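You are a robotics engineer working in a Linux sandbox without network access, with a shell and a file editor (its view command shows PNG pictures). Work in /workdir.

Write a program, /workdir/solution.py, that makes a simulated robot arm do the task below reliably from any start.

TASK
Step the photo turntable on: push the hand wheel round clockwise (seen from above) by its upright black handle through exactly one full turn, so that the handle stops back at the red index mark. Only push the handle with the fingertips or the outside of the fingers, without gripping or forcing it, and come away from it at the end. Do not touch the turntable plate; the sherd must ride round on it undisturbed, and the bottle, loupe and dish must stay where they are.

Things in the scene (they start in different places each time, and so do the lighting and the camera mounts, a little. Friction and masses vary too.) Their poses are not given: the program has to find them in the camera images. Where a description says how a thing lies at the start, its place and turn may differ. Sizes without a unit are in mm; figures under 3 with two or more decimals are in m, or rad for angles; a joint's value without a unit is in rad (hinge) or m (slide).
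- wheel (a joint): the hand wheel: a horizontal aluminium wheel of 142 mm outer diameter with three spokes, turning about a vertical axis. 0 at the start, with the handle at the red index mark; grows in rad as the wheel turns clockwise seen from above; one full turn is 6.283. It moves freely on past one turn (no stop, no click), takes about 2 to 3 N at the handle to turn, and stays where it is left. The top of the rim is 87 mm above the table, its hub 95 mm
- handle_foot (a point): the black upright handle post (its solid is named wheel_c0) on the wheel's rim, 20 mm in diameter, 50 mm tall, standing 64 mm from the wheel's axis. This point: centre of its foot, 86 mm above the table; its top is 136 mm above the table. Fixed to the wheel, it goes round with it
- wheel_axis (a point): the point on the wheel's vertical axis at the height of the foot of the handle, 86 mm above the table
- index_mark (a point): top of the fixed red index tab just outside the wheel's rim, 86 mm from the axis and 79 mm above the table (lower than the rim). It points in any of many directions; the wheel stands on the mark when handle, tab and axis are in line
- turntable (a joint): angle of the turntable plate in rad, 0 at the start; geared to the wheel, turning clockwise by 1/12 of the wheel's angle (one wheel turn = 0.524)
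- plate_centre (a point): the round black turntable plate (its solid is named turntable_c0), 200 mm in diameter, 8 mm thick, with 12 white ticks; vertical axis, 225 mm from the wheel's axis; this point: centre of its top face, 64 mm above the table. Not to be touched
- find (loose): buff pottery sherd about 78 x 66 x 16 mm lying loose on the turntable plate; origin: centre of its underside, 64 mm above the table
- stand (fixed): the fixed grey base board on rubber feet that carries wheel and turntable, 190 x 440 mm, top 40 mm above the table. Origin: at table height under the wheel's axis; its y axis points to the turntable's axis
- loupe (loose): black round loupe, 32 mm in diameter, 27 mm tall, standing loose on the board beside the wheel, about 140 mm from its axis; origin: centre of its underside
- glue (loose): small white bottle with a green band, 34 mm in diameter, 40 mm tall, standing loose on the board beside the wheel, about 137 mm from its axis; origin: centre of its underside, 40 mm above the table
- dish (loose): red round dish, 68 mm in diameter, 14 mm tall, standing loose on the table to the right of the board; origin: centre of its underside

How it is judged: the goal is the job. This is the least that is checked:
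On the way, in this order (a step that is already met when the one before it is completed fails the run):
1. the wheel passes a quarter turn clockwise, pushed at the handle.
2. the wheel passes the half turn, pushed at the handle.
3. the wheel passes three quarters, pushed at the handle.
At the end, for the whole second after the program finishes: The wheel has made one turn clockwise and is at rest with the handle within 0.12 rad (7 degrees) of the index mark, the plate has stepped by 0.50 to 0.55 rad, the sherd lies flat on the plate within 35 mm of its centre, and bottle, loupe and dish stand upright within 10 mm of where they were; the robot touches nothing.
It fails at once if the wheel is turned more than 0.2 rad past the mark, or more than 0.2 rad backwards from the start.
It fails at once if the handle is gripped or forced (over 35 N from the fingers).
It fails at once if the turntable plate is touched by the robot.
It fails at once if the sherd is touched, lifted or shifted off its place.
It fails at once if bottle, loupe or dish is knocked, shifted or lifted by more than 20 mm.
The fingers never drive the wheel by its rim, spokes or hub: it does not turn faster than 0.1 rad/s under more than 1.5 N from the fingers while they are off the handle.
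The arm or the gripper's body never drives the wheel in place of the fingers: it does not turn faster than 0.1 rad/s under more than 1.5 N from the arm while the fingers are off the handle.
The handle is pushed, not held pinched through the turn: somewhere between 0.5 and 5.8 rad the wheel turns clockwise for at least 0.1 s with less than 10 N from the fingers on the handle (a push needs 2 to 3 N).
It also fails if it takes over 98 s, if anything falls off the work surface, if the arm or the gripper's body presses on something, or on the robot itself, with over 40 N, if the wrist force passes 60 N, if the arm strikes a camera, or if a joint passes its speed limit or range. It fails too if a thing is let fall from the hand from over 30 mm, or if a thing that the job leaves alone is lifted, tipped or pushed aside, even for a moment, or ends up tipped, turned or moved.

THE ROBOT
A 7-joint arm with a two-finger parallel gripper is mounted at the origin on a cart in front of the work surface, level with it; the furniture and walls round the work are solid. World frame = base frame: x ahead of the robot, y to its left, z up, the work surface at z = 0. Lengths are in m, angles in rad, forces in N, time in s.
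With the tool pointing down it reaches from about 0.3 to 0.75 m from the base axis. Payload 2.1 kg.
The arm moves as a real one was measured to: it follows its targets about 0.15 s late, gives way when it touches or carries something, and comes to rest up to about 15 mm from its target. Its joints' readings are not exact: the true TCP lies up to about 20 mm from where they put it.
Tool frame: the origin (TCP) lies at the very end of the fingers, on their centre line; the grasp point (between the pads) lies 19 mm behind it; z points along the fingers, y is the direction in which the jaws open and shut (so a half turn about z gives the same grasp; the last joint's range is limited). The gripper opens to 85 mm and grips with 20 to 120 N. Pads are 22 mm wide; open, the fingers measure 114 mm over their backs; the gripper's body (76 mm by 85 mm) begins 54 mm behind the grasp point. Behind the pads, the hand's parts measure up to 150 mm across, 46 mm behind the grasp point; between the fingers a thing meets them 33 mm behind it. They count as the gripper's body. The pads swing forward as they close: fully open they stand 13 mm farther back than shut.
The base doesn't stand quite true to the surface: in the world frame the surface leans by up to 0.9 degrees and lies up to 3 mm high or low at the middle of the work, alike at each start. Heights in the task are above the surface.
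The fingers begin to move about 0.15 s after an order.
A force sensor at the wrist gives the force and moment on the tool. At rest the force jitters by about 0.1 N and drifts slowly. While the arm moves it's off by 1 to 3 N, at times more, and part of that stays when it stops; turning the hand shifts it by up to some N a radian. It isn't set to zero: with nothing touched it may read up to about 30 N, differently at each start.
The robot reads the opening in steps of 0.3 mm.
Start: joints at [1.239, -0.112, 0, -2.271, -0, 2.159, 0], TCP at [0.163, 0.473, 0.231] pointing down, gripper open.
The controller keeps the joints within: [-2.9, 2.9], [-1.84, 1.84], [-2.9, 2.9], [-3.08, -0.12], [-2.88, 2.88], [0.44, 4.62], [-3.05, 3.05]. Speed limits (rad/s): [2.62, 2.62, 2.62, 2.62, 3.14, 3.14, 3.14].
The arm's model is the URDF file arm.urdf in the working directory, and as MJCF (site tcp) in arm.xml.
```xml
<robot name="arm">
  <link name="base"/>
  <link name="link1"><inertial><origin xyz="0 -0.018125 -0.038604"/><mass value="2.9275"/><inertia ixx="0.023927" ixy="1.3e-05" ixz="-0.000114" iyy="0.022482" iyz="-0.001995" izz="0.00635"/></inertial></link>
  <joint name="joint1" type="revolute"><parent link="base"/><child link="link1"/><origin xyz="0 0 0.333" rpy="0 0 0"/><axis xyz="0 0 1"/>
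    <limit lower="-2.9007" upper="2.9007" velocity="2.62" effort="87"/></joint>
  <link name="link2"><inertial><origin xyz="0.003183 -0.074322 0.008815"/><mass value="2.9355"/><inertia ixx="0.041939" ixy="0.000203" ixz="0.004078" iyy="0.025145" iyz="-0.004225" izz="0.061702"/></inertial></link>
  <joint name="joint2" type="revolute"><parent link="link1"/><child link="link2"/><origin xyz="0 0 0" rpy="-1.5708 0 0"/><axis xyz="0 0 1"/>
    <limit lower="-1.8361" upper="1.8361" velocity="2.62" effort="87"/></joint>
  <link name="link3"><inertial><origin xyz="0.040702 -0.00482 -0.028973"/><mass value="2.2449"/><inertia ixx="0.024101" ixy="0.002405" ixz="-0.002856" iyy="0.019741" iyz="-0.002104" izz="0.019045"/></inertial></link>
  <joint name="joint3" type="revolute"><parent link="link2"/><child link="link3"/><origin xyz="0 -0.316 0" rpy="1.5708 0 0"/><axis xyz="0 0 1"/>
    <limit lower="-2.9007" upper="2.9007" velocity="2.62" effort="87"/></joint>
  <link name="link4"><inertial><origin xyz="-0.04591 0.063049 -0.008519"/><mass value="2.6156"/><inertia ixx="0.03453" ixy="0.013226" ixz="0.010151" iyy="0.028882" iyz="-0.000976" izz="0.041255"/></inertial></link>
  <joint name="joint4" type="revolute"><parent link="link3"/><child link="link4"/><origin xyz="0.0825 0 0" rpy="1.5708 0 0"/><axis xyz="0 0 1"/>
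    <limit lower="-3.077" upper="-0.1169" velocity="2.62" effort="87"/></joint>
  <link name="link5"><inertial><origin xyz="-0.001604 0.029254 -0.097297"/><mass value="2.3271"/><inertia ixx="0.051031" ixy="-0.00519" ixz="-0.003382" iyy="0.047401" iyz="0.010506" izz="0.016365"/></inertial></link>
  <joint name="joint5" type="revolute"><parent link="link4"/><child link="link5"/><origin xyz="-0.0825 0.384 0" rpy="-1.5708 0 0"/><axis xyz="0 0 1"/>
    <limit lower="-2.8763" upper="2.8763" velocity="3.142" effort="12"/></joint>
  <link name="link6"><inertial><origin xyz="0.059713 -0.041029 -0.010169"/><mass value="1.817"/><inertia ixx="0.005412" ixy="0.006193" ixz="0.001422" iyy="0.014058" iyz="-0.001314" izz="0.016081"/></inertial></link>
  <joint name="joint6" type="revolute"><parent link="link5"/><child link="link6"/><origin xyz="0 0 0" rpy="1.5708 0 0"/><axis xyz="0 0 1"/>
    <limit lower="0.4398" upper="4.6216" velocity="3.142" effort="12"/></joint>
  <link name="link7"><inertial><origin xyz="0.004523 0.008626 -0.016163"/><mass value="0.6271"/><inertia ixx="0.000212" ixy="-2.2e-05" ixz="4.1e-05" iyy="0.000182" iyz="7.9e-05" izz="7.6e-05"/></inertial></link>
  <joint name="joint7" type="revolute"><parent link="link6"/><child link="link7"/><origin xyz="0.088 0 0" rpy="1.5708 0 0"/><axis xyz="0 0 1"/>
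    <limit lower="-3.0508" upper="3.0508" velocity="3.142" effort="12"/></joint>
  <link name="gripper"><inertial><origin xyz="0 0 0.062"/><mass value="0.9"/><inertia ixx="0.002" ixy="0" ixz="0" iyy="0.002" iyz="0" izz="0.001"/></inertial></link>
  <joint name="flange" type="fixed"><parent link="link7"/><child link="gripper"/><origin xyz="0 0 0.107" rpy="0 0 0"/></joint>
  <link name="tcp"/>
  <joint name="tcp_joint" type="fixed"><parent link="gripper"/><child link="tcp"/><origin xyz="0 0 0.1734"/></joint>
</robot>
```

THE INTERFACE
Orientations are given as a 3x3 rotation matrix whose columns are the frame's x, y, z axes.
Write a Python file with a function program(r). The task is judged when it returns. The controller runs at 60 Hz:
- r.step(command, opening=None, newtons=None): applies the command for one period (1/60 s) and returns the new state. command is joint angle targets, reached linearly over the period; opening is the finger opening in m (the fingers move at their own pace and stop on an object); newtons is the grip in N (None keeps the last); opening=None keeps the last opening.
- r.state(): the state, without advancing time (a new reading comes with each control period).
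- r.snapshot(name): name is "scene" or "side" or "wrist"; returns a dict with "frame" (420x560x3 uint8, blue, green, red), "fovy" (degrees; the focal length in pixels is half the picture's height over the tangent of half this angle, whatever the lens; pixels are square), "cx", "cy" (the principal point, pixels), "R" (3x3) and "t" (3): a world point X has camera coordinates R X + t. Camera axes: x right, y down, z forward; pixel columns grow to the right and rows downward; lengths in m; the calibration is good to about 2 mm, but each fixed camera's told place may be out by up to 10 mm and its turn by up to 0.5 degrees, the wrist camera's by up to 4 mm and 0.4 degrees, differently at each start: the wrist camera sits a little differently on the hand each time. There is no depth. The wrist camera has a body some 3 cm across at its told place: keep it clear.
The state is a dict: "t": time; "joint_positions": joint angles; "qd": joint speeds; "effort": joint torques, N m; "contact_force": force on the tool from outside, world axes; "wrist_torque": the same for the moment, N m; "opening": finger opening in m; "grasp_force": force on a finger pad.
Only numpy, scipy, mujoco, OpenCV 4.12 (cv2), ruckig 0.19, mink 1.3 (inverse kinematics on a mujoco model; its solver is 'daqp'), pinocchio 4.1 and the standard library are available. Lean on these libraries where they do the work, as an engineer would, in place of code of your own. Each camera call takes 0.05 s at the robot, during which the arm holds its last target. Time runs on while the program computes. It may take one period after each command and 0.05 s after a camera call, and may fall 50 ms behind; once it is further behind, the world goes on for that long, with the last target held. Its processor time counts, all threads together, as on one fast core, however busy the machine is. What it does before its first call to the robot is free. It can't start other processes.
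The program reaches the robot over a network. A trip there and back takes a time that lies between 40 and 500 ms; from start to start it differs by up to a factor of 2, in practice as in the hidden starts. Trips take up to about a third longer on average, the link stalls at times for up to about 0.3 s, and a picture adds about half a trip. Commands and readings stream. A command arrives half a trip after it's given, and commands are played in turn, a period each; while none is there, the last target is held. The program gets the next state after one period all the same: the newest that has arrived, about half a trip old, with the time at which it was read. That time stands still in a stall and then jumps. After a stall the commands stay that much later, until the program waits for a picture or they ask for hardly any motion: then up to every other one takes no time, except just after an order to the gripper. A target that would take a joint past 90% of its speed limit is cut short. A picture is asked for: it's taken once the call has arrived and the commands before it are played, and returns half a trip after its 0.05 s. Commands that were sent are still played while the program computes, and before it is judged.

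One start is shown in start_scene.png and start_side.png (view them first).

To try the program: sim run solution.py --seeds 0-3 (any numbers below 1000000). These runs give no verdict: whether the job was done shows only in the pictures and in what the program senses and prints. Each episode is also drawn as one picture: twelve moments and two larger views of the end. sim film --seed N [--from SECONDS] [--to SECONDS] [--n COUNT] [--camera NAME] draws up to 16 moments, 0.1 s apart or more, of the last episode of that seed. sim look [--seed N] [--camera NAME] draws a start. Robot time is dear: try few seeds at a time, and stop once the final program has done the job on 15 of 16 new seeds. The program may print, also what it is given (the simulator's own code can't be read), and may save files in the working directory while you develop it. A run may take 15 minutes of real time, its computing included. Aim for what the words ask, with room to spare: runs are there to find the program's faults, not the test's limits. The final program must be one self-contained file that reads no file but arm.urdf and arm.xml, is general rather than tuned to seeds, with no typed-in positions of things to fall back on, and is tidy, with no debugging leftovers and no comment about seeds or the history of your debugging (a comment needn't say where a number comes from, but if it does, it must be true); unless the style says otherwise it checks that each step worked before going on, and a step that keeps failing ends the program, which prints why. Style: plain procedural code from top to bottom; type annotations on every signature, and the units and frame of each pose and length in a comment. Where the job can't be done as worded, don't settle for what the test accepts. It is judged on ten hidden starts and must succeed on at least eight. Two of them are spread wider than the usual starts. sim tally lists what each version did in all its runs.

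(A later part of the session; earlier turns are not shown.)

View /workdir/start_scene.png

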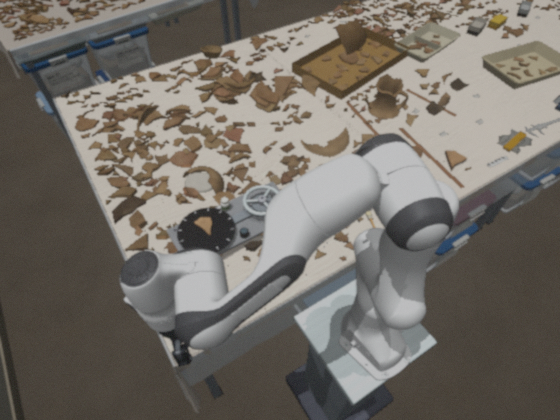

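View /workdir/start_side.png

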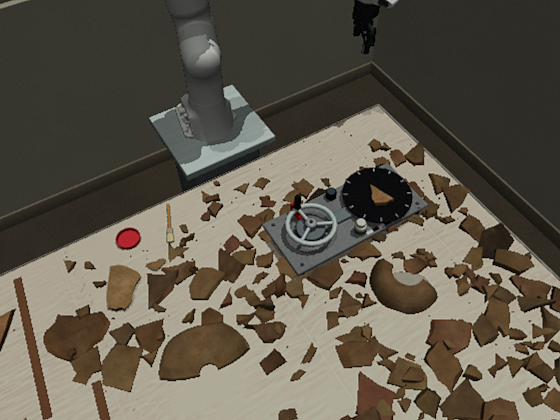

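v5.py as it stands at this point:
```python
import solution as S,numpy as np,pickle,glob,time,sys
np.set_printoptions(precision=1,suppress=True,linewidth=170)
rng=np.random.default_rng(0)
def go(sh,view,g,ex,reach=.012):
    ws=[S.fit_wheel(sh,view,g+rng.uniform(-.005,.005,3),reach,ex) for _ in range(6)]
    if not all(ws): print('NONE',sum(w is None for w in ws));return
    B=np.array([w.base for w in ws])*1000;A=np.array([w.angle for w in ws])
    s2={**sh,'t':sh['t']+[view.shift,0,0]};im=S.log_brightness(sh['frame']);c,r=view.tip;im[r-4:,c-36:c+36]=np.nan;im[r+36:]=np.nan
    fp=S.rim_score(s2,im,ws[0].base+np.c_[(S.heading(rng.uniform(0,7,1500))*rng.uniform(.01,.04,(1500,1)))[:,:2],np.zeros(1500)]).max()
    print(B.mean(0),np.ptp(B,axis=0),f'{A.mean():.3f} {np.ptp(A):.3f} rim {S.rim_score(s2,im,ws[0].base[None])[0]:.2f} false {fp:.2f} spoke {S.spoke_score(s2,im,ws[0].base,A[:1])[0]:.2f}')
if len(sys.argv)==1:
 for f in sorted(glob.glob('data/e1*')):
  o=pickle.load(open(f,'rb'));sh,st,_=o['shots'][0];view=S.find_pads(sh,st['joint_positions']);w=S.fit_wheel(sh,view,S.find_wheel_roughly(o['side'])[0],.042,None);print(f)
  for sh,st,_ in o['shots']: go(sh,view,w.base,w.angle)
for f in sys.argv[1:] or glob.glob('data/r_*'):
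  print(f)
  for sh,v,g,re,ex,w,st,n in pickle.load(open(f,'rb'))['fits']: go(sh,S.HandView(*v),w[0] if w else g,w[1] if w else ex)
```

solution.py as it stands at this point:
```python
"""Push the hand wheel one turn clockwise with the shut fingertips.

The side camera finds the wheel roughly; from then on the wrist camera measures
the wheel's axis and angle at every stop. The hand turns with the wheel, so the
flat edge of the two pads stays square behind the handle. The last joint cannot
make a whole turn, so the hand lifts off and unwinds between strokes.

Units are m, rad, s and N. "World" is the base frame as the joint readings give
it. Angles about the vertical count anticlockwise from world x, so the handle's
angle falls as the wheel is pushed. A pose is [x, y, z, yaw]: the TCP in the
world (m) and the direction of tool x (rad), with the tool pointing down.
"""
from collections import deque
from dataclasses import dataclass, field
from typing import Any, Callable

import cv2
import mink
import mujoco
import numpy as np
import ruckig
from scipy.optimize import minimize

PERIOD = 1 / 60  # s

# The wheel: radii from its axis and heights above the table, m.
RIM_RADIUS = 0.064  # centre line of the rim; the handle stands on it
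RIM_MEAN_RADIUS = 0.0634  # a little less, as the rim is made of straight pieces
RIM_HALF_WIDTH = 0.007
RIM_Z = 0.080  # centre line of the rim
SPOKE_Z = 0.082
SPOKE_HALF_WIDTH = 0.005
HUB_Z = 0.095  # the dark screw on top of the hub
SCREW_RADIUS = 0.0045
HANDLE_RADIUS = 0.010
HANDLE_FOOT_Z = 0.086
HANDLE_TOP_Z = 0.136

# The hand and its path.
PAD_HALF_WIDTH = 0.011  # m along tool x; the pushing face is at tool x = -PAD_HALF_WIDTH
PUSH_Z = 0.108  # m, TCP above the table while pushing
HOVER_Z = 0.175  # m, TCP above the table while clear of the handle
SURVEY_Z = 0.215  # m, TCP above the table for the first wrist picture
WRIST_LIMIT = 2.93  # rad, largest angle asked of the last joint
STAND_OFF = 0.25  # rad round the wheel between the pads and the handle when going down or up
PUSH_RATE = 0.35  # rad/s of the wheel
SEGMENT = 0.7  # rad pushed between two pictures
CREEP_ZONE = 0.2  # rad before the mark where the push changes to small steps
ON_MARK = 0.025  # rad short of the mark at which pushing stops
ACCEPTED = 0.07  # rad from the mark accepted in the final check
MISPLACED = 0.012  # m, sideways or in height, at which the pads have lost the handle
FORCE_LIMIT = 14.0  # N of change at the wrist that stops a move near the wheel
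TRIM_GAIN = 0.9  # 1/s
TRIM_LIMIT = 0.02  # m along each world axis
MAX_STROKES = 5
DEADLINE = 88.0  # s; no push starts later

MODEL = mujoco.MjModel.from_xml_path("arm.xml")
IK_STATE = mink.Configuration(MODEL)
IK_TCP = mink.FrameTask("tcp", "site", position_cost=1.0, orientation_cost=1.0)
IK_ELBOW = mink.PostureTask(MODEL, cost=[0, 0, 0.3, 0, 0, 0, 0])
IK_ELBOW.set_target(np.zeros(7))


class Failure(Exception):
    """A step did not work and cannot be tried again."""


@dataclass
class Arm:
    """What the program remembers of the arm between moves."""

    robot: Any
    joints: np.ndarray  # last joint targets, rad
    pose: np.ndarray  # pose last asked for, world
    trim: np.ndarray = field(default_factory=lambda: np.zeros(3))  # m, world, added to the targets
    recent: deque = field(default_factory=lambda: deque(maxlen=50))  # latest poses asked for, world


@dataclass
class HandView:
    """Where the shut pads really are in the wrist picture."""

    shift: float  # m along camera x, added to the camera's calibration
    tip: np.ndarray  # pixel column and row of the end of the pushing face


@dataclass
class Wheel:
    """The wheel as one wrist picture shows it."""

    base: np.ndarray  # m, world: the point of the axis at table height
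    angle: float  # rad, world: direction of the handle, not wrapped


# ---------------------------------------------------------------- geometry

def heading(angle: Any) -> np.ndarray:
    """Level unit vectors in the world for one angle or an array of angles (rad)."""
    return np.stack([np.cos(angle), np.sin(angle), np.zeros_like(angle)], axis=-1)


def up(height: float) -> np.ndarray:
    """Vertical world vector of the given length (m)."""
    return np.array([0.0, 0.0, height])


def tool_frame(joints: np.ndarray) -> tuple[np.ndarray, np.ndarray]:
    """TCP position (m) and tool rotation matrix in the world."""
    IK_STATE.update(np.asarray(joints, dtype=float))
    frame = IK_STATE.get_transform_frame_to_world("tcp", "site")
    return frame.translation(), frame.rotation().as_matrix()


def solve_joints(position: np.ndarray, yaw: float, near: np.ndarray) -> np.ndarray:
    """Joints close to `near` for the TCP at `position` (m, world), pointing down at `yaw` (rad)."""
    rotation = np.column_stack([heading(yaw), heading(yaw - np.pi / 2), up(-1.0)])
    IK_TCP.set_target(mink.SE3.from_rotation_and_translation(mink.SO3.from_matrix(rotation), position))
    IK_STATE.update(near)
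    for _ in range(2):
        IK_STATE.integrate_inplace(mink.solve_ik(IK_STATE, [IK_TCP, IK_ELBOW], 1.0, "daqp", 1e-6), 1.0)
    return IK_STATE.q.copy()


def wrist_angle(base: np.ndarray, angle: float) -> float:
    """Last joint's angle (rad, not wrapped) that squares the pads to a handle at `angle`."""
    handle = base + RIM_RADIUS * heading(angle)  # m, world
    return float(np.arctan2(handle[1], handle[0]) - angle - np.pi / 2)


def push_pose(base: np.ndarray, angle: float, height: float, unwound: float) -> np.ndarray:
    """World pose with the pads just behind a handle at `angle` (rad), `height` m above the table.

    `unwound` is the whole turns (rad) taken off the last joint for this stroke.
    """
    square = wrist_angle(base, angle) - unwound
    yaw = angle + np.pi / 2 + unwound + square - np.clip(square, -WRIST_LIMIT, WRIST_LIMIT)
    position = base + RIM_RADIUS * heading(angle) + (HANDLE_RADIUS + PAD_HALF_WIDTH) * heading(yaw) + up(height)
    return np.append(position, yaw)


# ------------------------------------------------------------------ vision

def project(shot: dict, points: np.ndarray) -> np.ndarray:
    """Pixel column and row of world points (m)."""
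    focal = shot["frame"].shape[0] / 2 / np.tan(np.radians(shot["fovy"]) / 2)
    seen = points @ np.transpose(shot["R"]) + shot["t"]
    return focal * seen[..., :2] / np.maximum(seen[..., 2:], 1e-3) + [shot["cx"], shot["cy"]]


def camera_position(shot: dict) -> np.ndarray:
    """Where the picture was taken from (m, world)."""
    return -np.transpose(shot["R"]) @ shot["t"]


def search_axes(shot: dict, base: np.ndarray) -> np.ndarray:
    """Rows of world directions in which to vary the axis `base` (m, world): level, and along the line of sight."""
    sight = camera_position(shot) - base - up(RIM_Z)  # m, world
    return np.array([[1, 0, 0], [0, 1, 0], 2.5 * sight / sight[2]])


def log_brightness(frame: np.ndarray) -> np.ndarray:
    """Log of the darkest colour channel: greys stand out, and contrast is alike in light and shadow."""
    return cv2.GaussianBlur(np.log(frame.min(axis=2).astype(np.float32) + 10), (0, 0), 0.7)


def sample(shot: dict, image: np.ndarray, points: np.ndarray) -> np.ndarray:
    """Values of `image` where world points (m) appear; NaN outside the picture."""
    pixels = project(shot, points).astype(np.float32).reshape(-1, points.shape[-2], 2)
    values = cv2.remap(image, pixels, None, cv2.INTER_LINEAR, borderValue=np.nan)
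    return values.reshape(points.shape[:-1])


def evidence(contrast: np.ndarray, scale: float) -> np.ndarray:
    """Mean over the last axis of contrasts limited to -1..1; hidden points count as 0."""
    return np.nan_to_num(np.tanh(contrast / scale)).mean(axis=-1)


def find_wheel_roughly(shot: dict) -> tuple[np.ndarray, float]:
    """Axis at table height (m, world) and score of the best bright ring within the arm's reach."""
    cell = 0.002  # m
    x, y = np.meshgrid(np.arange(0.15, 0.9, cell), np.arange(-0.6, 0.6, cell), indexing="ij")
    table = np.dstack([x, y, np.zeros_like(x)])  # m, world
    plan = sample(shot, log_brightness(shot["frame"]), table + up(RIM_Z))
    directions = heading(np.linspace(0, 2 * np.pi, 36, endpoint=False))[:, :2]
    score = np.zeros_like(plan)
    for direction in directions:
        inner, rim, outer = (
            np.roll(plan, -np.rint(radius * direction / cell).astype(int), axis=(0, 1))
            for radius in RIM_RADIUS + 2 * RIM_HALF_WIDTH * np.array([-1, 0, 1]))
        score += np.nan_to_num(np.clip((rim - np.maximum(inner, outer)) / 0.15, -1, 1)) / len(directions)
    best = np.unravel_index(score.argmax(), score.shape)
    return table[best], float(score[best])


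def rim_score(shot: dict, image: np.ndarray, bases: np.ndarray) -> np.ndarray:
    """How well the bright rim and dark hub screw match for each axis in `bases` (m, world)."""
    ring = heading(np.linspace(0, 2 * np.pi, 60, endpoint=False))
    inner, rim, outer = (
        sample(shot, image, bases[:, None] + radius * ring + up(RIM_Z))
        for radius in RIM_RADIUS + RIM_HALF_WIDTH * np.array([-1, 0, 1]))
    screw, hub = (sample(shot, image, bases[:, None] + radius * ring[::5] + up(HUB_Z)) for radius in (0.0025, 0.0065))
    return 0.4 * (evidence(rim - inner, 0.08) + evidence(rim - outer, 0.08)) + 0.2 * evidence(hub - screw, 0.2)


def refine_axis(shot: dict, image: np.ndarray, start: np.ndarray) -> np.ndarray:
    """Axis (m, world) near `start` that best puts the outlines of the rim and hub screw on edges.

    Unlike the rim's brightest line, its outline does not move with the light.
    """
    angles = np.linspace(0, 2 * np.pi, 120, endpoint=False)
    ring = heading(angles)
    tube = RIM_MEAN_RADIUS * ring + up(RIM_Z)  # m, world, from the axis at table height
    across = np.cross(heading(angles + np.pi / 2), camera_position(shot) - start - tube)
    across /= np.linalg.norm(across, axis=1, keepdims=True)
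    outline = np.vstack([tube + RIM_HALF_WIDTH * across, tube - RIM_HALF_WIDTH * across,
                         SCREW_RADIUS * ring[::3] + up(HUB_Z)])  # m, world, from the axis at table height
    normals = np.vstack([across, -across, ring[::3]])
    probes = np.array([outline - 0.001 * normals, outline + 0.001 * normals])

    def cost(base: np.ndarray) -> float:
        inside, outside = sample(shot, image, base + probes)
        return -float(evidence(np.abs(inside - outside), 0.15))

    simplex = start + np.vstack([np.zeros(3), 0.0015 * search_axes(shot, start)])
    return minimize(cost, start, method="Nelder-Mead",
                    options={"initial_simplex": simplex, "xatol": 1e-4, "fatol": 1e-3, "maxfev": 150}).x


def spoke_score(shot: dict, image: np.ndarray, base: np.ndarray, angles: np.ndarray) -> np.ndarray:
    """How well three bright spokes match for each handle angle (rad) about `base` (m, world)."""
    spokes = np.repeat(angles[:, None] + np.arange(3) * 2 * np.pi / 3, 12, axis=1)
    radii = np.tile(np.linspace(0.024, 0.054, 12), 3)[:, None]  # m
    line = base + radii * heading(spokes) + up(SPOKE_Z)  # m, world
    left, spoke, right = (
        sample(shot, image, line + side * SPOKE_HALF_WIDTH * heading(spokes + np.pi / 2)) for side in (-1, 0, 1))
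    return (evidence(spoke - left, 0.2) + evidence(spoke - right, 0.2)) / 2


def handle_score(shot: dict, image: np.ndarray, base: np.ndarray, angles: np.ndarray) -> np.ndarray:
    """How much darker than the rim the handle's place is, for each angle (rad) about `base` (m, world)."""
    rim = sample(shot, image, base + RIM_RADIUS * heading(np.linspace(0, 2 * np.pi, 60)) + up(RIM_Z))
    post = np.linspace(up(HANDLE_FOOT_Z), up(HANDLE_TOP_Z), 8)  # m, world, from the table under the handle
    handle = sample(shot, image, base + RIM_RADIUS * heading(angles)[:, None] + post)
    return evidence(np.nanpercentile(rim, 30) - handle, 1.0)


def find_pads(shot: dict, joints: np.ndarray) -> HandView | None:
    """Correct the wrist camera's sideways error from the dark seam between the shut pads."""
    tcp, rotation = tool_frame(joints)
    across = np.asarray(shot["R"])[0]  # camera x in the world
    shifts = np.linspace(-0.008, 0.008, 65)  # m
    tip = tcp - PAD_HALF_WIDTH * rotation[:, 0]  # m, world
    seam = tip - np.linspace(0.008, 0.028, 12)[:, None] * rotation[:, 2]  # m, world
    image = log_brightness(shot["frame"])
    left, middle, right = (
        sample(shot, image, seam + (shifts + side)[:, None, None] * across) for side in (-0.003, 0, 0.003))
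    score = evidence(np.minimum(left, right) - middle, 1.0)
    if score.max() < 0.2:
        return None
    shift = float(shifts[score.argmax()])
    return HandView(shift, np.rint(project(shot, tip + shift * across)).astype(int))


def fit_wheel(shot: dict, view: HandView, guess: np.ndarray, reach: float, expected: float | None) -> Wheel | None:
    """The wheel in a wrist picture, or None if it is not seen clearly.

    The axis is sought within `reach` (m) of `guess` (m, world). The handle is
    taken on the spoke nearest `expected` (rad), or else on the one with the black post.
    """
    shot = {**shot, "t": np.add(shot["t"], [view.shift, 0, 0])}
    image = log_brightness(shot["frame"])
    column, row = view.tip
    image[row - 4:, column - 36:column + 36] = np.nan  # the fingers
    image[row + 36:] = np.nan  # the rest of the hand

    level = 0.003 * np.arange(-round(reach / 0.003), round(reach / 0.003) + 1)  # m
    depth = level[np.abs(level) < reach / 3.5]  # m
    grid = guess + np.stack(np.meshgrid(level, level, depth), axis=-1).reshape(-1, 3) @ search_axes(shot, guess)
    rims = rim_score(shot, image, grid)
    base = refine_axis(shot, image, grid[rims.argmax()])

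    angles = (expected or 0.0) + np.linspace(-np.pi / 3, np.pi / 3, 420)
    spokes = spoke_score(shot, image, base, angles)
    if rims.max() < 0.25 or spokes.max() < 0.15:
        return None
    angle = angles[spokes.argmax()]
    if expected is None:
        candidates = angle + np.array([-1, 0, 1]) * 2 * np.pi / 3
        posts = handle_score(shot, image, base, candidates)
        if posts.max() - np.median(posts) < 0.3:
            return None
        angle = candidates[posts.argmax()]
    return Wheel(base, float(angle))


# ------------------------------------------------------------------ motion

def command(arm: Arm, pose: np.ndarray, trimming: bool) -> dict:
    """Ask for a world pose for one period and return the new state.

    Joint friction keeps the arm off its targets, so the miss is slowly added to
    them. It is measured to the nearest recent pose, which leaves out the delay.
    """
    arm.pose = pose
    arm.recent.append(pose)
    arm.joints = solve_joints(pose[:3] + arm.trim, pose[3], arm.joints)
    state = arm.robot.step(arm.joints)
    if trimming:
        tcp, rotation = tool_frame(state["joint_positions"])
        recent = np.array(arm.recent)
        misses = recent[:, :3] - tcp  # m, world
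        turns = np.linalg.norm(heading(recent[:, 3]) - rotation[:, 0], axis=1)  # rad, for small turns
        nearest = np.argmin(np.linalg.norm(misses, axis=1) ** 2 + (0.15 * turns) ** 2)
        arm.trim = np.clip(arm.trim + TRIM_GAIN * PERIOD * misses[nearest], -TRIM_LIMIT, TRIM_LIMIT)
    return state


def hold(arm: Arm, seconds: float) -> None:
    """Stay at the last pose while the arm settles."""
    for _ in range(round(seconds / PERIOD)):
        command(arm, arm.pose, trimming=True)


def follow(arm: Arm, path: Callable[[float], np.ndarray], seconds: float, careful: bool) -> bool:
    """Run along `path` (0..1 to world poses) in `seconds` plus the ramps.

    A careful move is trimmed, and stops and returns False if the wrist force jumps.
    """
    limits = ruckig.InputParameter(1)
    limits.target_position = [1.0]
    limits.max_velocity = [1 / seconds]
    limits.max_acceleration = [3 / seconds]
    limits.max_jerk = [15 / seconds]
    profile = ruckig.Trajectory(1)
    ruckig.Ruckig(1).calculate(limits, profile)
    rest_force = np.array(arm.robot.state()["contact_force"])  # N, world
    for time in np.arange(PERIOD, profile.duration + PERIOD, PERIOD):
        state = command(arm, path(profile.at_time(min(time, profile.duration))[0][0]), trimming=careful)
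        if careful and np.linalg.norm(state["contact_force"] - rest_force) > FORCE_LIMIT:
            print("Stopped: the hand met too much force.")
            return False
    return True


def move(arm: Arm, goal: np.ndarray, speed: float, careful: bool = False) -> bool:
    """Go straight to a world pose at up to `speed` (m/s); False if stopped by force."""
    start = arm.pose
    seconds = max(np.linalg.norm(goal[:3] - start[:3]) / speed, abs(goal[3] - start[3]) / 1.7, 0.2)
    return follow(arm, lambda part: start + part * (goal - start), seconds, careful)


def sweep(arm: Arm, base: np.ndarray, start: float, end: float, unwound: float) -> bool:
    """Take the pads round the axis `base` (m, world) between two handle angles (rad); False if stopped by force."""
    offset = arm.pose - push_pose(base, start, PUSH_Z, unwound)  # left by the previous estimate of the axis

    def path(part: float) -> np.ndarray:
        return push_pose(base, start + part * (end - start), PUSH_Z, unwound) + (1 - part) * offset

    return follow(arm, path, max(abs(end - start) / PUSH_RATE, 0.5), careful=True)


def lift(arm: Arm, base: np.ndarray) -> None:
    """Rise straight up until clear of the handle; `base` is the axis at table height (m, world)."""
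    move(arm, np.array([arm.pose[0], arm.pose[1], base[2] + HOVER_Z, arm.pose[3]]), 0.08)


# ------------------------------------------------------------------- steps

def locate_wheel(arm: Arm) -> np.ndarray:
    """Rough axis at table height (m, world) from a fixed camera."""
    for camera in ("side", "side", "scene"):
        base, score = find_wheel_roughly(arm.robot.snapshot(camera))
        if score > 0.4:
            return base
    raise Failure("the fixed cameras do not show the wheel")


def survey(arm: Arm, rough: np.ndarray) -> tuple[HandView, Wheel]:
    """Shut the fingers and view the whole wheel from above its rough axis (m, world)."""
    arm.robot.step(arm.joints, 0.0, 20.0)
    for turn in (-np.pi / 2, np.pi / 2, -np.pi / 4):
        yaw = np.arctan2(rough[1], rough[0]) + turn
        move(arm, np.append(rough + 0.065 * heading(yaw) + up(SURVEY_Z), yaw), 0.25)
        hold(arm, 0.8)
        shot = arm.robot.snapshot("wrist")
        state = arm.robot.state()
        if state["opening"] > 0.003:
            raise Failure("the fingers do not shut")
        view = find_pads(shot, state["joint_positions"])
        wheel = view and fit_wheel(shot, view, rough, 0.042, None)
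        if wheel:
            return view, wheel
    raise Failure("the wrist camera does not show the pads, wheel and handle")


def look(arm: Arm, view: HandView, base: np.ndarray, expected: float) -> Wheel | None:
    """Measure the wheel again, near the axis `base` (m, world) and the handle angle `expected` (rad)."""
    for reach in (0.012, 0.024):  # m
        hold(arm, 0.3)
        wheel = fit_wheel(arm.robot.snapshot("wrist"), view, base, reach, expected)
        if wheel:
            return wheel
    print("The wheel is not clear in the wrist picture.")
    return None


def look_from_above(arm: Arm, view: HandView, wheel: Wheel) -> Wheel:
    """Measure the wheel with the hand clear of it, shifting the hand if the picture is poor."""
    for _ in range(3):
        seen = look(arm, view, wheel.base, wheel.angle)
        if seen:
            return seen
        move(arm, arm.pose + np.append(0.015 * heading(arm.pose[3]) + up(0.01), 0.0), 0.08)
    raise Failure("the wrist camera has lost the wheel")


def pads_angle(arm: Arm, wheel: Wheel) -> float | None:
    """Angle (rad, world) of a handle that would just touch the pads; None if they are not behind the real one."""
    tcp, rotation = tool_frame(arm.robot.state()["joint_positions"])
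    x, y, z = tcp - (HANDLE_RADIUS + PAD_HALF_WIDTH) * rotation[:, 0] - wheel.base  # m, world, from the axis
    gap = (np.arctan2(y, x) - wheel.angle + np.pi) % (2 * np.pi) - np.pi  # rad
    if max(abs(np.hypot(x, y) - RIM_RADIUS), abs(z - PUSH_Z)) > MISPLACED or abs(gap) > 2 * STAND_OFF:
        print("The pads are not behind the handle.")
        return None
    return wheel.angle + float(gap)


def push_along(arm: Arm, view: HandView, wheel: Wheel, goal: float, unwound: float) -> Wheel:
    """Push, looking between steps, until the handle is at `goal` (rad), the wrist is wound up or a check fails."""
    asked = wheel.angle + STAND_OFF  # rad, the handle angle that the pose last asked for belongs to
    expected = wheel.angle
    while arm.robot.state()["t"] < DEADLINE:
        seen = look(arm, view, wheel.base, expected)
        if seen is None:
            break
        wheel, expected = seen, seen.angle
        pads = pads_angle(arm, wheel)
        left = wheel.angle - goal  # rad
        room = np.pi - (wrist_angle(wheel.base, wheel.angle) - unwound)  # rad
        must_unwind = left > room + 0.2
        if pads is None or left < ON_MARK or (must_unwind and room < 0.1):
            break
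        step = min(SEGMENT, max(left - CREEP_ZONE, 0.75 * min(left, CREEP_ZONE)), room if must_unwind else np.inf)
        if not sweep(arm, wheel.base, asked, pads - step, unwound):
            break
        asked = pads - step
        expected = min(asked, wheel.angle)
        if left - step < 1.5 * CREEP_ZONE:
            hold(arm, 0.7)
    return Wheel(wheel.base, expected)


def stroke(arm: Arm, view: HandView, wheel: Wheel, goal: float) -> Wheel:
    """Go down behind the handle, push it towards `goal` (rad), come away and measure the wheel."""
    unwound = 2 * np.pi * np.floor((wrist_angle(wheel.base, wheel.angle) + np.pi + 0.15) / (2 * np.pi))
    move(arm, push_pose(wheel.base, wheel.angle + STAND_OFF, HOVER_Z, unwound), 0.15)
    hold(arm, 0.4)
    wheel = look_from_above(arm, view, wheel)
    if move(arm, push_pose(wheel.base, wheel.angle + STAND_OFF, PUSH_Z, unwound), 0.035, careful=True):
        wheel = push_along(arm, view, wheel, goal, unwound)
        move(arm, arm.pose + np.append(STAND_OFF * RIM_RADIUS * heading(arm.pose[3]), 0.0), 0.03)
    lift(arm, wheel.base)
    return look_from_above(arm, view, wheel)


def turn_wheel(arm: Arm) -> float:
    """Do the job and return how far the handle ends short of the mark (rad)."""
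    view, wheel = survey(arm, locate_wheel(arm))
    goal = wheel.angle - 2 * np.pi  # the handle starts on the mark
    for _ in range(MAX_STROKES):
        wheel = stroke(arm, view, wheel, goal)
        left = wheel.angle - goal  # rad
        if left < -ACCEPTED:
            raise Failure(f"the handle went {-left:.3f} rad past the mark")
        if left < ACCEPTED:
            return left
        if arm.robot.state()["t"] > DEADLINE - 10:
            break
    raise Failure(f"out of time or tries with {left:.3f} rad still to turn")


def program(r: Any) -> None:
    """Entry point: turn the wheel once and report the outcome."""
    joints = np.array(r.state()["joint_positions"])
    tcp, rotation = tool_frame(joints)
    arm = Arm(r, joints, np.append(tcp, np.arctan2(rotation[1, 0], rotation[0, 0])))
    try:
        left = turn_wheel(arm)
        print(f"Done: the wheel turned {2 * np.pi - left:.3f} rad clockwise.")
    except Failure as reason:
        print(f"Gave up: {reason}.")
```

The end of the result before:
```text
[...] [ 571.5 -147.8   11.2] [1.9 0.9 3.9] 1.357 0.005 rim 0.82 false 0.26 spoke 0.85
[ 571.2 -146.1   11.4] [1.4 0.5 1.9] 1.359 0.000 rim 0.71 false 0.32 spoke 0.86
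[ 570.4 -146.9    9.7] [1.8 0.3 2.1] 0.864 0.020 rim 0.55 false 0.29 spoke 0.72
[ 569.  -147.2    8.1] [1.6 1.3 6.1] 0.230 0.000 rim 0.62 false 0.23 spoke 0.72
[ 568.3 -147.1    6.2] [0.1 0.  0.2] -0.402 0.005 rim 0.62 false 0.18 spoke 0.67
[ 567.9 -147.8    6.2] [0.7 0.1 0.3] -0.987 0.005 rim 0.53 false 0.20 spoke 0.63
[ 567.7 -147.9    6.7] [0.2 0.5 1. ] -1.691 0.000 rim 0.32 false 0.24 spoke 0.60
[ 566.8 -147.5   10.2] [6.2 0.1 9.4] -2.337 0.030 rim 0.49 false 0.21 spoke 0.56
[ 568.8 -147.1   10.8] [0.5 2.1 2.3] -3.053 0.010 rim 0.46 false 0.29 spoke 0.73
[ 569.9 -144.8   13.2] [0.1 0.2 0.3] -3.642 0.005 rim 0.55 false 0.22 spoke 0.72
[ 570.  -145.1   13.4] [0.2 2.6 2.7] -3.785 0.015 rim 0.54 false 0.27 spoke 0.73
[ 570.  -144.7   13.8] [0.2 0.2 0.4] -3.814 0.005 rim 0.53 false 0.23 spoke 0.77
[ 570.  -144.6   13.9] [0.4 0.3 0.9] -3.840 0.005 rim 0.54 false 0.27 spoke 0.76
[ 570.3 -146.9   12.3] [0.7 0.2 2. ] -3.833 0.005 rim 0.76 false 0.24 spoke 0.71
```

```bash
cd /workdir; python - <<'E'
s=open('solution.py').read()
a=s.index('def refine_axis');b=s.index('def spoke_score')
s=s[:a]+'''def outline_score(shot: dict, image: np.ndarray, bases: np.ndarray) -> np.ndarray:
    """How well the outlines of rim and hub screw lie on edges, for axes `bases` (m, world) close together.

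    Unlike the rim's brightest line, its outline does not move with the light.
    """
    angles = np.linspace(0, 2 * np.pi, 90, endpoint=False)
    ring = heading(angles)
    tube = RIM_MEAN_RADIUS * ring + up(RIM_Z)  # m, world, from the axis at table height
    across = np.cross(heading(angles + np.pi / 2), camera_position(shot) - bases.mean(axis=0) - tube)
    across /= np.linalg.norm(across, axis=1, keepdims=True)
    outline = np.vstack([tube + RIM_HALF_WIDTH * across, tube - RIM_HALF_WIDTH * across,
                         SCREW_RADIUS * ring[::3] + up(HUB_Z)])  # m, world, from the axis at table height
    normals = np.vstack([across, -across, ring[::3]])
    inside, outside = (sample(shot, image, bases[:, None] + outline + side * normals) for side in (-0.001, 0.001))
    return evidence(np.abs(inside - outside), 0.15)


'''+s[b:]
a=s.index('def search_axes');b=s.index('def log_brightness')
s=s[:a]+'''def axis_candidates(shot: dict, base: np.ndarray, cell: float, level: int, deep: int) -> np.ndarray:
    """Grid of axes (m, world) round `base`: `level` cells of `cell` m each way, and `deep` along the line of sight."""
    sight = camera_position(shot) - base - up(RIM_Z)  # m, world
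    directions = np.array([[1, 0, 0], [0, 1, 0], 2 * sight / sight[2]])
    steps = np.mgrid[-level:level + 1, -level:level + 1, -deep:deep + 1].reshape(3, -1).T
    return base + cell * steps @ directions


'''+s[b:]
a=s.index('    level = 0.003 *');b=s.index('    angles = (expected or')
s=s[:a]+'''    grid = axis_candidates(shot, guess, 0.003, round(reach / 0.003), round(reach / 0.009))
    base = grid[rim_score(shot, image, grid).argmax()]
    for cell, count in ((0.001, 4), (0.0004, 2)):  # m, cells each way
        grid = axis_candidates(shot, base, cell, count, count)
        rims = rim_score(shot, image, grid)
        base = grid[np.argmax(outline_score(shot, image, grid) + 0.4 * rims)]

'''+s[b:]
s=s.replace('from scipy.optimize import minimize\n','')
open('solution.py','w').write(s)
E
time python v5.py
```

```text
data/e1_502_-35.pkl
[519.5 -47.   10.3] [0.4 0.3 0.3] -2.388 0.005 rim 0.62 false 0.27 spoke 0.74
[518.2 -46.5   5.3] [0.2 0.3 0.8] -2.397 0.005 rim 0.44 false 0.25 spoke 0.49
[519.7 -44.5   9.4] [0.5 0.3 1.1] -2.389 0.000 rim 0.89 false 0.26 spoke 0.94
[517.4 -44.3   4.7] [0.4 0.3 0.7] -2.384 0.000 rim 0.77 false 0.29 spoke 0.88
[518.  -45.3   5.2] [0.4 0.3 0.7] -2.384 0.000 rim 0.69 false 0.24 spoke 0.84
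[516.9 -47.7   8. ] [0.3 0.3 0.7] -2.385 0.005 rim 0.74 false 0.27 spoke 0.84
[517.2 -47.3   9.6] [0.6 0.5 1.5] -2.395 0.005 rim 0.67 false 0.29 spoke 0.88
[518.1 -44.4  12.8] [0.4 0.3 0.8] -2.383 0.005 rim 0.82 false 0.29 spoke 0.91
[519.2 -44.   11.5] [0.3 0.2 0.5] -2.393 0.005 rim 0.89 false 0.28 spoke 0.96
data/e1_564_-135.pkl
[ 570.7 -151.5   11.3] [0.3 0.6 0.5] 2.433 0.005 rim 0.65 false 0.21 spoke 0.64
[ 569.8 -149.5   11. ] [0.3 0.3 1.5] 2.444 0.000 rim 0.59 false 0.23 spoke 0.47
[ 571.7 -148.2   11. ] [1.6 0.4 2.5] 2.430 0.005 rim 0.87 false 0.31 spoke 0.66
[ 570.5 -148.7    9. ] [1.3 1.8 3.8] 2.437 0.010 rim 0.80 false 0.23 spoke 0.74
[ 570.  -149.6    7.3] [0.2 0.1 0.5] 2.468 0.005 rim 0.69 false 0.25 spoke 0.57
[ 568.7 -150.4    8.4] [0.3 0.4 0.4] 2.450 0.005 rim 0.55 false 0.19 spoke 0.73
[ 568.5 -149.2   11.9] [0.3 0.4 0.8] 2.453 0.005 rim 0.69 false 0.28 spoke 0.79
[ 570.  -146.5   15. ] [0.2 0.3 0.7] 2.433 0.005 rim 0.75 false 0.25 spoke 0.76
[ 572.1 -146.5   14.3] [0.2 0.2 0.5] 2.429 0.000 rim 0.78 false 0.29 spoke 0.84
data/r_562_-133.pkl
[ 568.8 -151.3    8.6] [0.3 0.3 0.4] 2.434 0.000 rim 0.86 false 0.26 spoke 0.78
[ 569.9 -148.9   11.9] [0.5 2.3 4.1] 2.437 0.010 rim 0.75 false 0.24 spoke 0.63
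[ 569.6 -146.2   12.6] [1.1 2.3 3.7] 2.431 0.010 rim 0.57 false 0.23 spoke 0.66
[ 571.1 -145.    13.8] [0.4 0.3 1.6] 2.041 0.010 rim 0.55 false 0.24 spoke 0.89
[ 569.9 -145.3   13.9] [0.2 0.3 0.4] 1.332 0.005 rim 0.53 false 0.22 spoke 0.56
[ 570.8 -148.6   10.1] [1.4 1.  2.8] 1.358 0.005 rim 0.75 false 0.24 spoke 0.88
[ 571.  -147.9   10.5] [1.7 0.9 2.5] 1.356 0.000 rim 0.82 false 0.28 spoke 0.89
[ 571.3 -146.2   12. ] [1.6 0.8 2.3] 1.361 0.005 rim 0.75 false 0.33 spoke 0.87
[ 571.1 -147.1   11.2] [0.4 0.4 1. ] 0.869 0.010 rim 0.57 false 0.29 spoke 0.74
[ 568.7 -147.1    7.6] [0.3 0.2 0.8] 0.230 0.005 rim 0.65 false 0.23 spoke 0.74
[ 568.2 -147.2    6.1] [0.5 0.8 1.2] -0.400 0.005 rim 0.62 false 0.19 spoke 0.66
[ 567.6 -147.6    5.6] [0.3 0.3 0.7] -0.984 0.010 rim 0.53 false 0.21 spoke 0.65
[ 567.6 -147.8    6.4] [0.4 0.2 0.3] -1.692 0.005 rim 0.32 false 0.24 spoke 0.60
[ 568.  -147.5    8.9] [0.4 0.2 0.7] -2.339 0.010 rim 0.49 false 0.21 spoke 0.55
[ 568.7 -147.    11.2] [0.6 1.2 1.7] -3.056 0.020 rim 0.47 false 0.29 spoke 0.73
[ 569.8 -144.7   13.4] [0.4 0.2 0.8] -3.641 0.005 rim 0.57 false 0.24 spoke 0.73
[ 569.9 -144.6   14.2] [0.5 0.5 0.8] -3.788 0.005 rim 0.54 false 0.28 spoke 0.73
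[ 569.8 -144.7   14.1] [0.6 2.4 2.4] -3.813 0.020 rim 0.54 false 0.22 spoke 0.73
[ 569.9 -144.7   14.4] [0.3 0.3 0.4] -3.843 0.005 rim 0.59 false 0.26 spoke 0.74
[ 570.3 -149.7   10.3] [0.2 0.4 0.5] -3.835 0.005 rim 0.77 false 0.25 spoke 0.72

real	0m18.049s
user	0m18.229s
sys	0m0.948s
```

```bash
cd /workdir; sed -i 's/rims.max() < 0.25 or spokes.max() < 0.15/rims.max() < 0.18 or spokes.max() < 0.28/' solution.py; rm data/r_*; cat solution.py wrap.py > dev.py; sim run dev.py --seeds 8,10,11,14; for f in data/r_*; do echo $f; python v3.py $f; cp p.png ${f%.pkl}_p.png;  cp m.png ${f%.pkl}_m.png; done
```

```text
seed 8: ran (64.13 s, 0.28 s of it while the program computed)
  peaks (forces smoothed over 0.04 s; joint_speed as a share of its limit): {'wrist_N': 3.95, 'joint_speed': 0.54}
  printed:
    Done: the wheel turned 6.275 rad clockwise.
    data/r_490_116.pkl
seed 10: ran (65.02 s, 0.23 s of it while the program computed)
  peaks (forces smoothed over 0.04 s; joint_speed as a share of its limit): {'wrist_N': 4.31, 'joint_speed': 0.55}
  printed:
    Done: the wheel turned 6.258 rad clockwise.
    data/r_480_-69.pkl
seed 11: ran (64.57 s, 0.41 s of it while the program computed)
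  peaks (forces smoothed over 0.04 s; joint_speed as a share of its limit): {'wrist_N': 4.15, 'joint_speed': 0.54}
  printed:
    Done: the wheel turned 6.272 rad clockwise.
    data/r_490_-89.pkl
seed 14: ran (64.59 s, 0.5 s of it while the program computed)
  peaks (forces smoothed over 0.04 s; joint_speed as a share of its limit): {'wrist_N': 3.9, 'joint_speed': 0.54}
  printed:
    Done: the wheel turned 6.284 rad clockwise.
    data/r_652_-85.pkl
seed 8 drawn, picture: /workdir/pics/film_8_8.png
seed 10 drawn, picture: /workdir/pics/film_8_10.png
seed 11 drawn, picture: /workdir/pics/film_8_11.png
seed 14 drawn, picture: /workdir/pics/film_8_14.png
4 run
data/r_480_-69.pkl
t   4.8 turned  0.000 base [ 496.9 -102.4    8.4] rad -38.5 z 204.3 gap -0.499 q7  1.42 sc 0.72 0.80 F [0. 0. 0.]
t   7.4 turned -0.007 base [ 497.8 -102.6    5.2] rad  -3.0 z 179.9 gap  0.186 q7  0.14 sc 0.79 0.76 F [-0.   0.3  0.3]
t  10.6 turned -0.015 base [496.6 -99.9   4. ] rad   1.5 z 111.0 gap  0.292 q7  0.12 sc 0.67 0.74 F [0.1 0.4 0.3]
t  13.8 turned  0.255 base [495.8 -99.8   6. ] rad   1.0 z 105.9 gap -0.070 q7  0.75 sc 0.63 0.72 F [ 0.5 -2.9 -1.9]
t  16.9 turned  0.968 base [495.5 -98.4   7.2] rad   0.2 z 107.4 gap -0.027 q7  1.45 sc 0.54 0.72 F [-0.7 -1.7 -1.2]
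t  20.0 turned  1.633 base [495.5 -96.5   9.2] rad  -0.0 z 105.8 gap  0.009 q7  2.22 sc 0.56 0.85 F [-1.6 -1.9 -1.3]
t  23.0 turned  2.351 base [495.6 -95.1   8.8] rad  -0.4 z 109.3 gap  0.024 q7  2.90 sc 0.58 0.77 F [-2.7  0.8  1.4]
t  24.8 turned  2.508 base [495.5 -96.2   6.8] rad   0.3 z 110.1 gap  0.013 q7  2.90 sc 0.52 0.67 F [-2.4  0.5  1.9]
t  27.9 turned  2.505 base [496.6 -97.8   6. ] rad   1.8 z 171.3 gap  0.136 q7  2.90 sc 0.82 0.89 F [ 0.4 -0.2 -0.1]
t  33.1 turned  2.493 base [497.7 -96.3   6.8] rad  -3.1 z 172.0 gap  0.175 q7 -2.90 sc 0.87 0.88 F [-0.1 -0.4  0.2]
t  36.2 turned  2.495 base [496.7 -94.7   6.8] rad  -2.0 z 110.6 gap  0.255 q7 -2.90 sc 0.76 0.87 F [-0.  -0.3  0.4]
t  39.4 turned  2.943 base [496.  -95.    5.2] rad   1.6 z 108.8 gap  0.018 q7 -2.72 sc 0.53 0.86 F [-2.4  0.2  2.1]
t  42.6 turned  3.602 base [496.6 -95.1   3.2] rad   1.2 z 109.9 gap  0.004 q7 -2.08 sc 0.60 0.83 F [-1.3  1.6  1.9]
t  45.7 turned  4.240 base [496.2 -95.5   0.4] rad   1.2 z 110.8 gap -0.021 q7 -1.47 sc 0.62 0.72 F [0.7 1.8 2.2]
t  49.0 turned  4.849 base [497.6 -96.8   1.2] rad   0.6 z 105.8 gap -0.053 q7 -0.89 sc 0.60 0.87 F [1.6 1.5 2.3]
t  52.2 turned  5.549 base [497.4 -98.5   2. ] rad  -2.1 z 106.5 gap -0.061 q7 -0.31 sc 0.45 0.74 F [ 2.5 -0.8 -1.5]
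t  55.7 turned  6.082 base [496.5 -99.2   3.2] rad  -1.3 z 108.1 gap -0.055 q7  0.21 sc 0.60 0.79 F [ 1.9  0.4 -0.6]
t  58.1 turned  6.219 base [496.2 -99.7   4. ] rad  -0.5 z 107.8 gap -0.050 q7  0.35 sc 0.60 0.75 F [ 2.8  0.1 -0.1]
t  60.5 turned  6.260 base [496.6 -99.7   4. ] rad   0.6 z 108.1 gap -0.056 q7  0.38 sc 0.61 0.68 F [ 2.7 -0.1 -0.5]
t  63.6 turned  6.258 base [ 497.2 -102.3    5.2] rad   0.5 z 172.3 gap  0.151 q7  0.38 sc 0.88 0.77 F [0.4 0.3 0. ]
data/r_490_-89.pkl
t   5.1 turned  0.000 base [ 493.1 -104.9    5.2] rad -34.7 z 207.5 gap  2.207 q7  1.42 sc 0.86 0.88 F [0. 0. 0.]
t   7.3 turned  0.002 base [ 492.5 -100.6    9.2] rad  -1.6 z 169.7 gap  0.282 q7  2.14 sc 0.82 0.94 F [ 0.2 -0.  -0.1]
t  10.2 turned  0.010 base [491.  -98.2  10. ] rad  -3.2 z 109.7 gap  0.280 q7  2.15 sc 0.52 0.74 F [-0.  -0.   0.5]
t  13.1 turned  0.314 base [490.8 -95.7  10.8] rad  -2.4 z 106.6 gap -0.021 q7  2.85 sc 0.62 0.69 F [-2.6  0.9  2. ]
t  15.0 turned  0.675 base [490.6 -96.4  10. ] rad   0.6 z 107.6 gap  0.012 q7  2.90 sc 0.55 0.44 F [-2.   0.9  1.3]
t  18.0 turned  0.648 base [491.2 -98.6   8. ] rad   1.3 z 172.4 gap  0.109 q7  2.90 sc 0.80 0.85 F [ 0.4 -0.3  0.1]
t  23.0 turned  0.650 base [491.2 -96.9   8. ] rad  -3.4 z 172.1 gap  0.165 q7 -2.90 sc 0.85 0.87 F [ 0.2 -0.4  0.2]
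t  26.0 turned  0.648 base [491.1 -94.7   7.2] rad  -2.5 z 110.9 gap  0.264 q7 -2.90 sc 0.77 0.94 F [ 0.4 -0.3  0.5]
t  29.1 turned  1.051 base [490.6 -95.    5.2] rad   1.1 z 109.5 gap -0.013 q7 -2.69 sc 0.59 0.84 F [-2.   0.   2.3]
t  32.1 turned  1.731 base [491.1 -93.7   4. ] rad   1.2 z 109.3 gap -0.025 q7 -2.05 sc 0.55 0.77 F [-0.7  1.4  2.2]
t  35.3 turned  2.394 base [493.  -94.    4.8] rad  -0.6 z 107.3 gap -0.039 q7 -1.43 sc 0.55 0.73 F [1.6 1.5 2.3]
t  38.3 turned  3.011 base [494.5 -95.4   2. ] rad  -0.3 z 108.1 gap -0.073 q7 -0.83 sc 0.52 0.83 F [1.1 1.2 1.4]
t  41.4 turned  3.732 base [494.2 -97.8   3.2] rad  -2.0 z 107.4 gap -0.072 q7 -0.24 sc 0.54 0.82 F [ 2.2 -3.  -0.9]
t  44.5 turned  4.436 base [493.4 -99.7   6. ] rad  -1.7 z 105.8 gap -0.078 q7  0.46 sc 0.50 0.84 F [ 1.1 -2.2 -1.9]
t  47.7 turned  5.127 base [492.  -99.6   8.4] rad   0.2 z 105.7 gap -0.062 q7  1.21 sc 0.44 0.75 F [-0.2 -2.6 -1.8]
t  50.7 turned  5.821 base [491.3 -98.1   9.6] rad  -0.3 z 105.8 gap -0.028 q7  1.98 sc 0.47 0.72 F [-2.6 -1.5 -2. ]
t  53.1 turned  6.054 base [490.9 -97.2  10.8] rad  -0.2 z 107.1 gap -0.021 q7  2.24 sc 0.55 0.67 F [-1.5 -1.8 -2.2]
t  55.5 turned  6.192 base [490.9 -96.8  11.6] rad   0.2 z 108.9 gap -0.014 q7  2.38 sc 0.61 0.64 F [-1.9 -1.3 -0.7]
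t  57.8 turned  6.252 base [491.3 -96.8  10.8] rad   0.5 z 109.6 gap -0.006 q7  2.43 sc 0.59 0.76 F [-2.2 -1.2  1.3]
t  60.1 turned  6.269 base [490.9 -96.8  10.8] rad   0.4 z 108.6 gap -0.016 q7  2.44 sc 0.58 0.68 F [-2.1 -1.3  2.7]
t  63.1 turned  6.272 base [491.8 -99.6   9.6] rad   0.1 z 170.8 gap  0.064 q7  2.44 sc 0.82 0.88 F [ 0.  -0.1  0. ]
data/r_490_116.pkl
t   4.4 turned  0.000 base [508.5 117.7   6. ] rad -20.4 z 207.6 gap  1.291 q7  1.43 sc 0.94 0.92 F [0. 0. 0.]
t   6.4 turned -0.002 base [507.5 119.7  10. ] rad  -1.4 z 170.1 gap  0.254 q7  1.43 sc 0.87 0.93 F [ 0.2 -0.1  0.1]
t   9.3 turned -0.005 base [505.3 121.3  10. ] rad  -1.5 z 110.3 gap  0.282 q7  1.43 sc 0.57 0.82 F [0.3 0.1 0.2]
t  12.4 turned  0.356 base [505.2 123.   10.8] rad  -1.9 z 105.4 gap  0.019 q7  2.18 sc 0.56 0.83 F [ 1.5 -2.5 -0.4]
t  15.3 turned  1.050 base [505.2 123.6  10.8] rad   1.1 z 109.2 gap  0.032 q7  2.88 sc 0.57 0.85 F [-2.3 -0.5  1.4]
t  17.0 turned  1.271 base [505.2 123.6  10.8] rad  -0.9 z 108.1 gap  0.032 q7  2.90 sc 0.57 0.71 F [-1.8 -0.4  1.2]
t  20.0 turned  1.263 base [506.8 121.8  11.6] rad   1.1 z 170.5 gap  0.155 q7  2.90 sc 0.86 0.94 F [ 0.8 -0.3 -0.2]
t  25.1 turned  1.261 base [506.4 122.   10.4] rad  -2.0 z 174.4 gap  0.173 q7 -2.90 sc 0.90 0.97 F [ 0.9 -0.7 -0.1]
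t  28.2 turned  1.263 base [504.9 123.7   9.6] rad  -2.6 z 112.1 gap  0.251 q7 -2.90 sc 0.82 0.97 F [ 0.6 -0.8  0.1]
t  31.4 turned  1.734 base [505.5 124.   10.4] rad   0.5 z 106.3 gap  0.054 q7 -2.71 sc 0.62 0.86 F [-1.5 -1.5  1.8]
t  34.4 turned  2.373 base [504.8 123.2   7.2] rad   1.7 z 110.2 gap  0.019 q7 -2.07 sc 0.59 0.89 F [-2.3 -1.  -0.4]
t  37.4 turned  3.011 base [505.2 123.2   7.2] rad   1.1 z 109.6 gap -0.000 q7 -1.47 sc 0.64 0.89 F [-1.   0.4  1.5]
t  40.5 turned  3.603 base [504.7 122.    4.4] rad   2.8 z 109.3 gap -0.017 q7 -0.89 sc 0.56 0.89 F [0.5 0.8 1.5]
t  43.4 turned  4.293 base [505.3 122.    4.4] rad   0.0 z 107.8 gap -0.040 q7 -0.34 sc 0.54 0.79 F [ 2.6 -1.6 -0.6]
t  46.6 turned  5.005 base [505.3 120.9   7.2] rad  -0.7 z 105.6 gap -0.031 q7  0.35 sc 0.55 0.75 F [ 1.1 -0.9 -1.1]
t  49.8 turned  5.669 base [504.7 120.6  10. ] rad   0.9 z 105.6 gap -0.045 q7  1.09 sc 0.54 0.77 F [ 1.7 -1.8 -1.6]
t  52.7 turned  6.075 base [505.  121.8  10.8] rad   1.3 z 107.0 gap -0.019 q7  1.53 sc 0.55 0.84 F [ 0.1 -2.5 -1.6]
t  55.0 turned  6.222 base [505.4 122.2  10.8] rad   0.7 z 107.8 gap -0.011 q7  1.67 sc 0.53 0.86 F [-1.1 -3.1 -0.9]
t  57.3 turned  6.251 base [505.  122.2  10.8] rad   0.1 z 108.0 gap -0.015 q7  1.71 sc 0.55 0.85 F [-1.1 -3.1 -0.8]
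t  59.6 turned  6.267 base [505.4 122.2  10.8] rad   0.5 z 108.0 gap -0.019 q7  1.72 sc 0.54 0.85 F [-1.2 -3.  -0.7]
t  62.7 turned  6.275 base [507.3 119.9  11.6] rad  -1.3 z 175.8 gap  0.106 q7  1.72 sc 0.87 0.91 F [ 0.6 -0.4 -0.2]
data/r_652_-85.pkl
t   5.5 turned  0.000 base [659.8 -96.7  10. ] rad -28.7 z 202.5 gap  0.182 q7  1.45 sc 0.82 0.67 F [0. 0. 0.]
t   7.9 turned -0.002 base [660.8 -95.7  10. ] rad  -0.6 z 175.9 gap  0.206 q7  0.06 sc 0.86 0.61 F [-0.2  0.   0.2]
t  11.0 turned -0.020 base [659.6 -92.5   7.2] rad   3.0 z 112.6 gap  0.297 q7  0.06 sc 0.58 0.68 F [-0.1 -0.1  0.3]
t  14.0 turned  0.281 base [658.4 -92.9  10.8] rad   0.6 z 104.0 gap -0.046 q7  0.66 sc 0.41 0.73 F [ 0.5 -2.9 -1.3]
t  17.0 turned  0.979 base [658.3 -91.4  14.4] rad  -0.2 z 104.6 gap -0.016 q7  1.35 sc 0.53 0.66 F [ 0.4 -2.3 -1.6]
t  20.1 turned  1.687 base [658.1 -91.2  16. ] rad   0.7 z 105.9 gap  0.033 q7  2.09 sc 0.54 0.65 F [-1.8 -1.8 -1.2]
t  23.3 turned  2.396 base [659.2 -90.4  14.4] rad   1.2 z 111.3 gap  0.039 q7  2.81 sc 0.56 0.61 F [-2.9  0.4  1.7]
t  25.2 turned  2.657 base [658.9 -90.5  13.2] rad  -1.1 z 109.7 gap  0.034 q7  2.90 sc 0.49 0.53 F [-2.5  0.2  1.6]
t  28.2 turned  2.630 base [660.3 -92.5  13.2] rad   1.0 z 171.1 gap  0.159 q7  2.90 sc 0.77 0.78 F [-0.  -0.2 -0.1]
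t  33.4 turned  2.642 base [660.7 -91.5  13.2] rad  -2.5 z 173.0 gap  0.201 q7 -2.91 sc 0.84 0.74 F [-0.  -0.2 -0.2]
t  36.6 turned  2.650 base [659.7 -89.5  13.2] rad  -2.2 z 110.9 gap  0.277 q7 -2.91 sc 0.65 0.89 F [-0.  -0.1  0.2]
t  39.8 turned  3.126 base [658.1 -90.5  11.2] rad   3.2 z 109.5 gap  0.032 q7 -2.73 sc 0.51 0.75 F [-2.  -0.1  1.7]
t  43.0 turned  3.791 base [656.8 -90.1   8. ] rad   2.4 z 111.1 gap  0.002 q7 -2.04 sc 0.52 0.87 F [-0.4  1.7  2. ]
t  46.2 turned  4.472 base [659.7 -90.5   9.2] rad  -1.9 z 106.8 gap  0.003 q7 -1.40 sc 0.59 0.81 F [1.4 1.5 1.9]
t  49.3 turned  5.031 base [659.2 -90.1   6. ] rad   3.2 z 109.1 gap -0.059 q7 -0.78 sc 0.66 0.86 F [1.1 1.8 0.1]
t  52.3 turned  5.753 base [659.6 -91.5   6. ] rad  -0.5 z 108.6 gap -0.053 q7 -0.20 sc 0.58 0.74 F [ 2.4 -2.4 -0.1]
t  55.2 turned  6.094 base [659.7 -92.1   6.8] rad  -0.5 z 107.3 gap -0.053 q7  0.13 sc 0.56 0.68 F [ 1.7 -1.9 -0.2]
t  57.6 turned  6.236 base [659.8 -92.6   7.6] rad  -0.6 z 106.5 gap -0.052 q7  0.28 sc 0.53 0.70 F [ 1.5 -0.9 -1.2]
t  60.0 turned  6.266 base [659.4 -93.1   8.4] rad  -0.7 z 107.3 gap -0.051 q7  0.31 sc 0.47 0.70 F [ 2.3 -0.8 -1.5]
t  63.0 turned  6.284 base [660.7 -95.3   9.6] rad  -0.3 z 174.1 gap  0.169 q7  0.31 sc 0.83 0.63 F [ 0.  -0.6 -0.1]
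```

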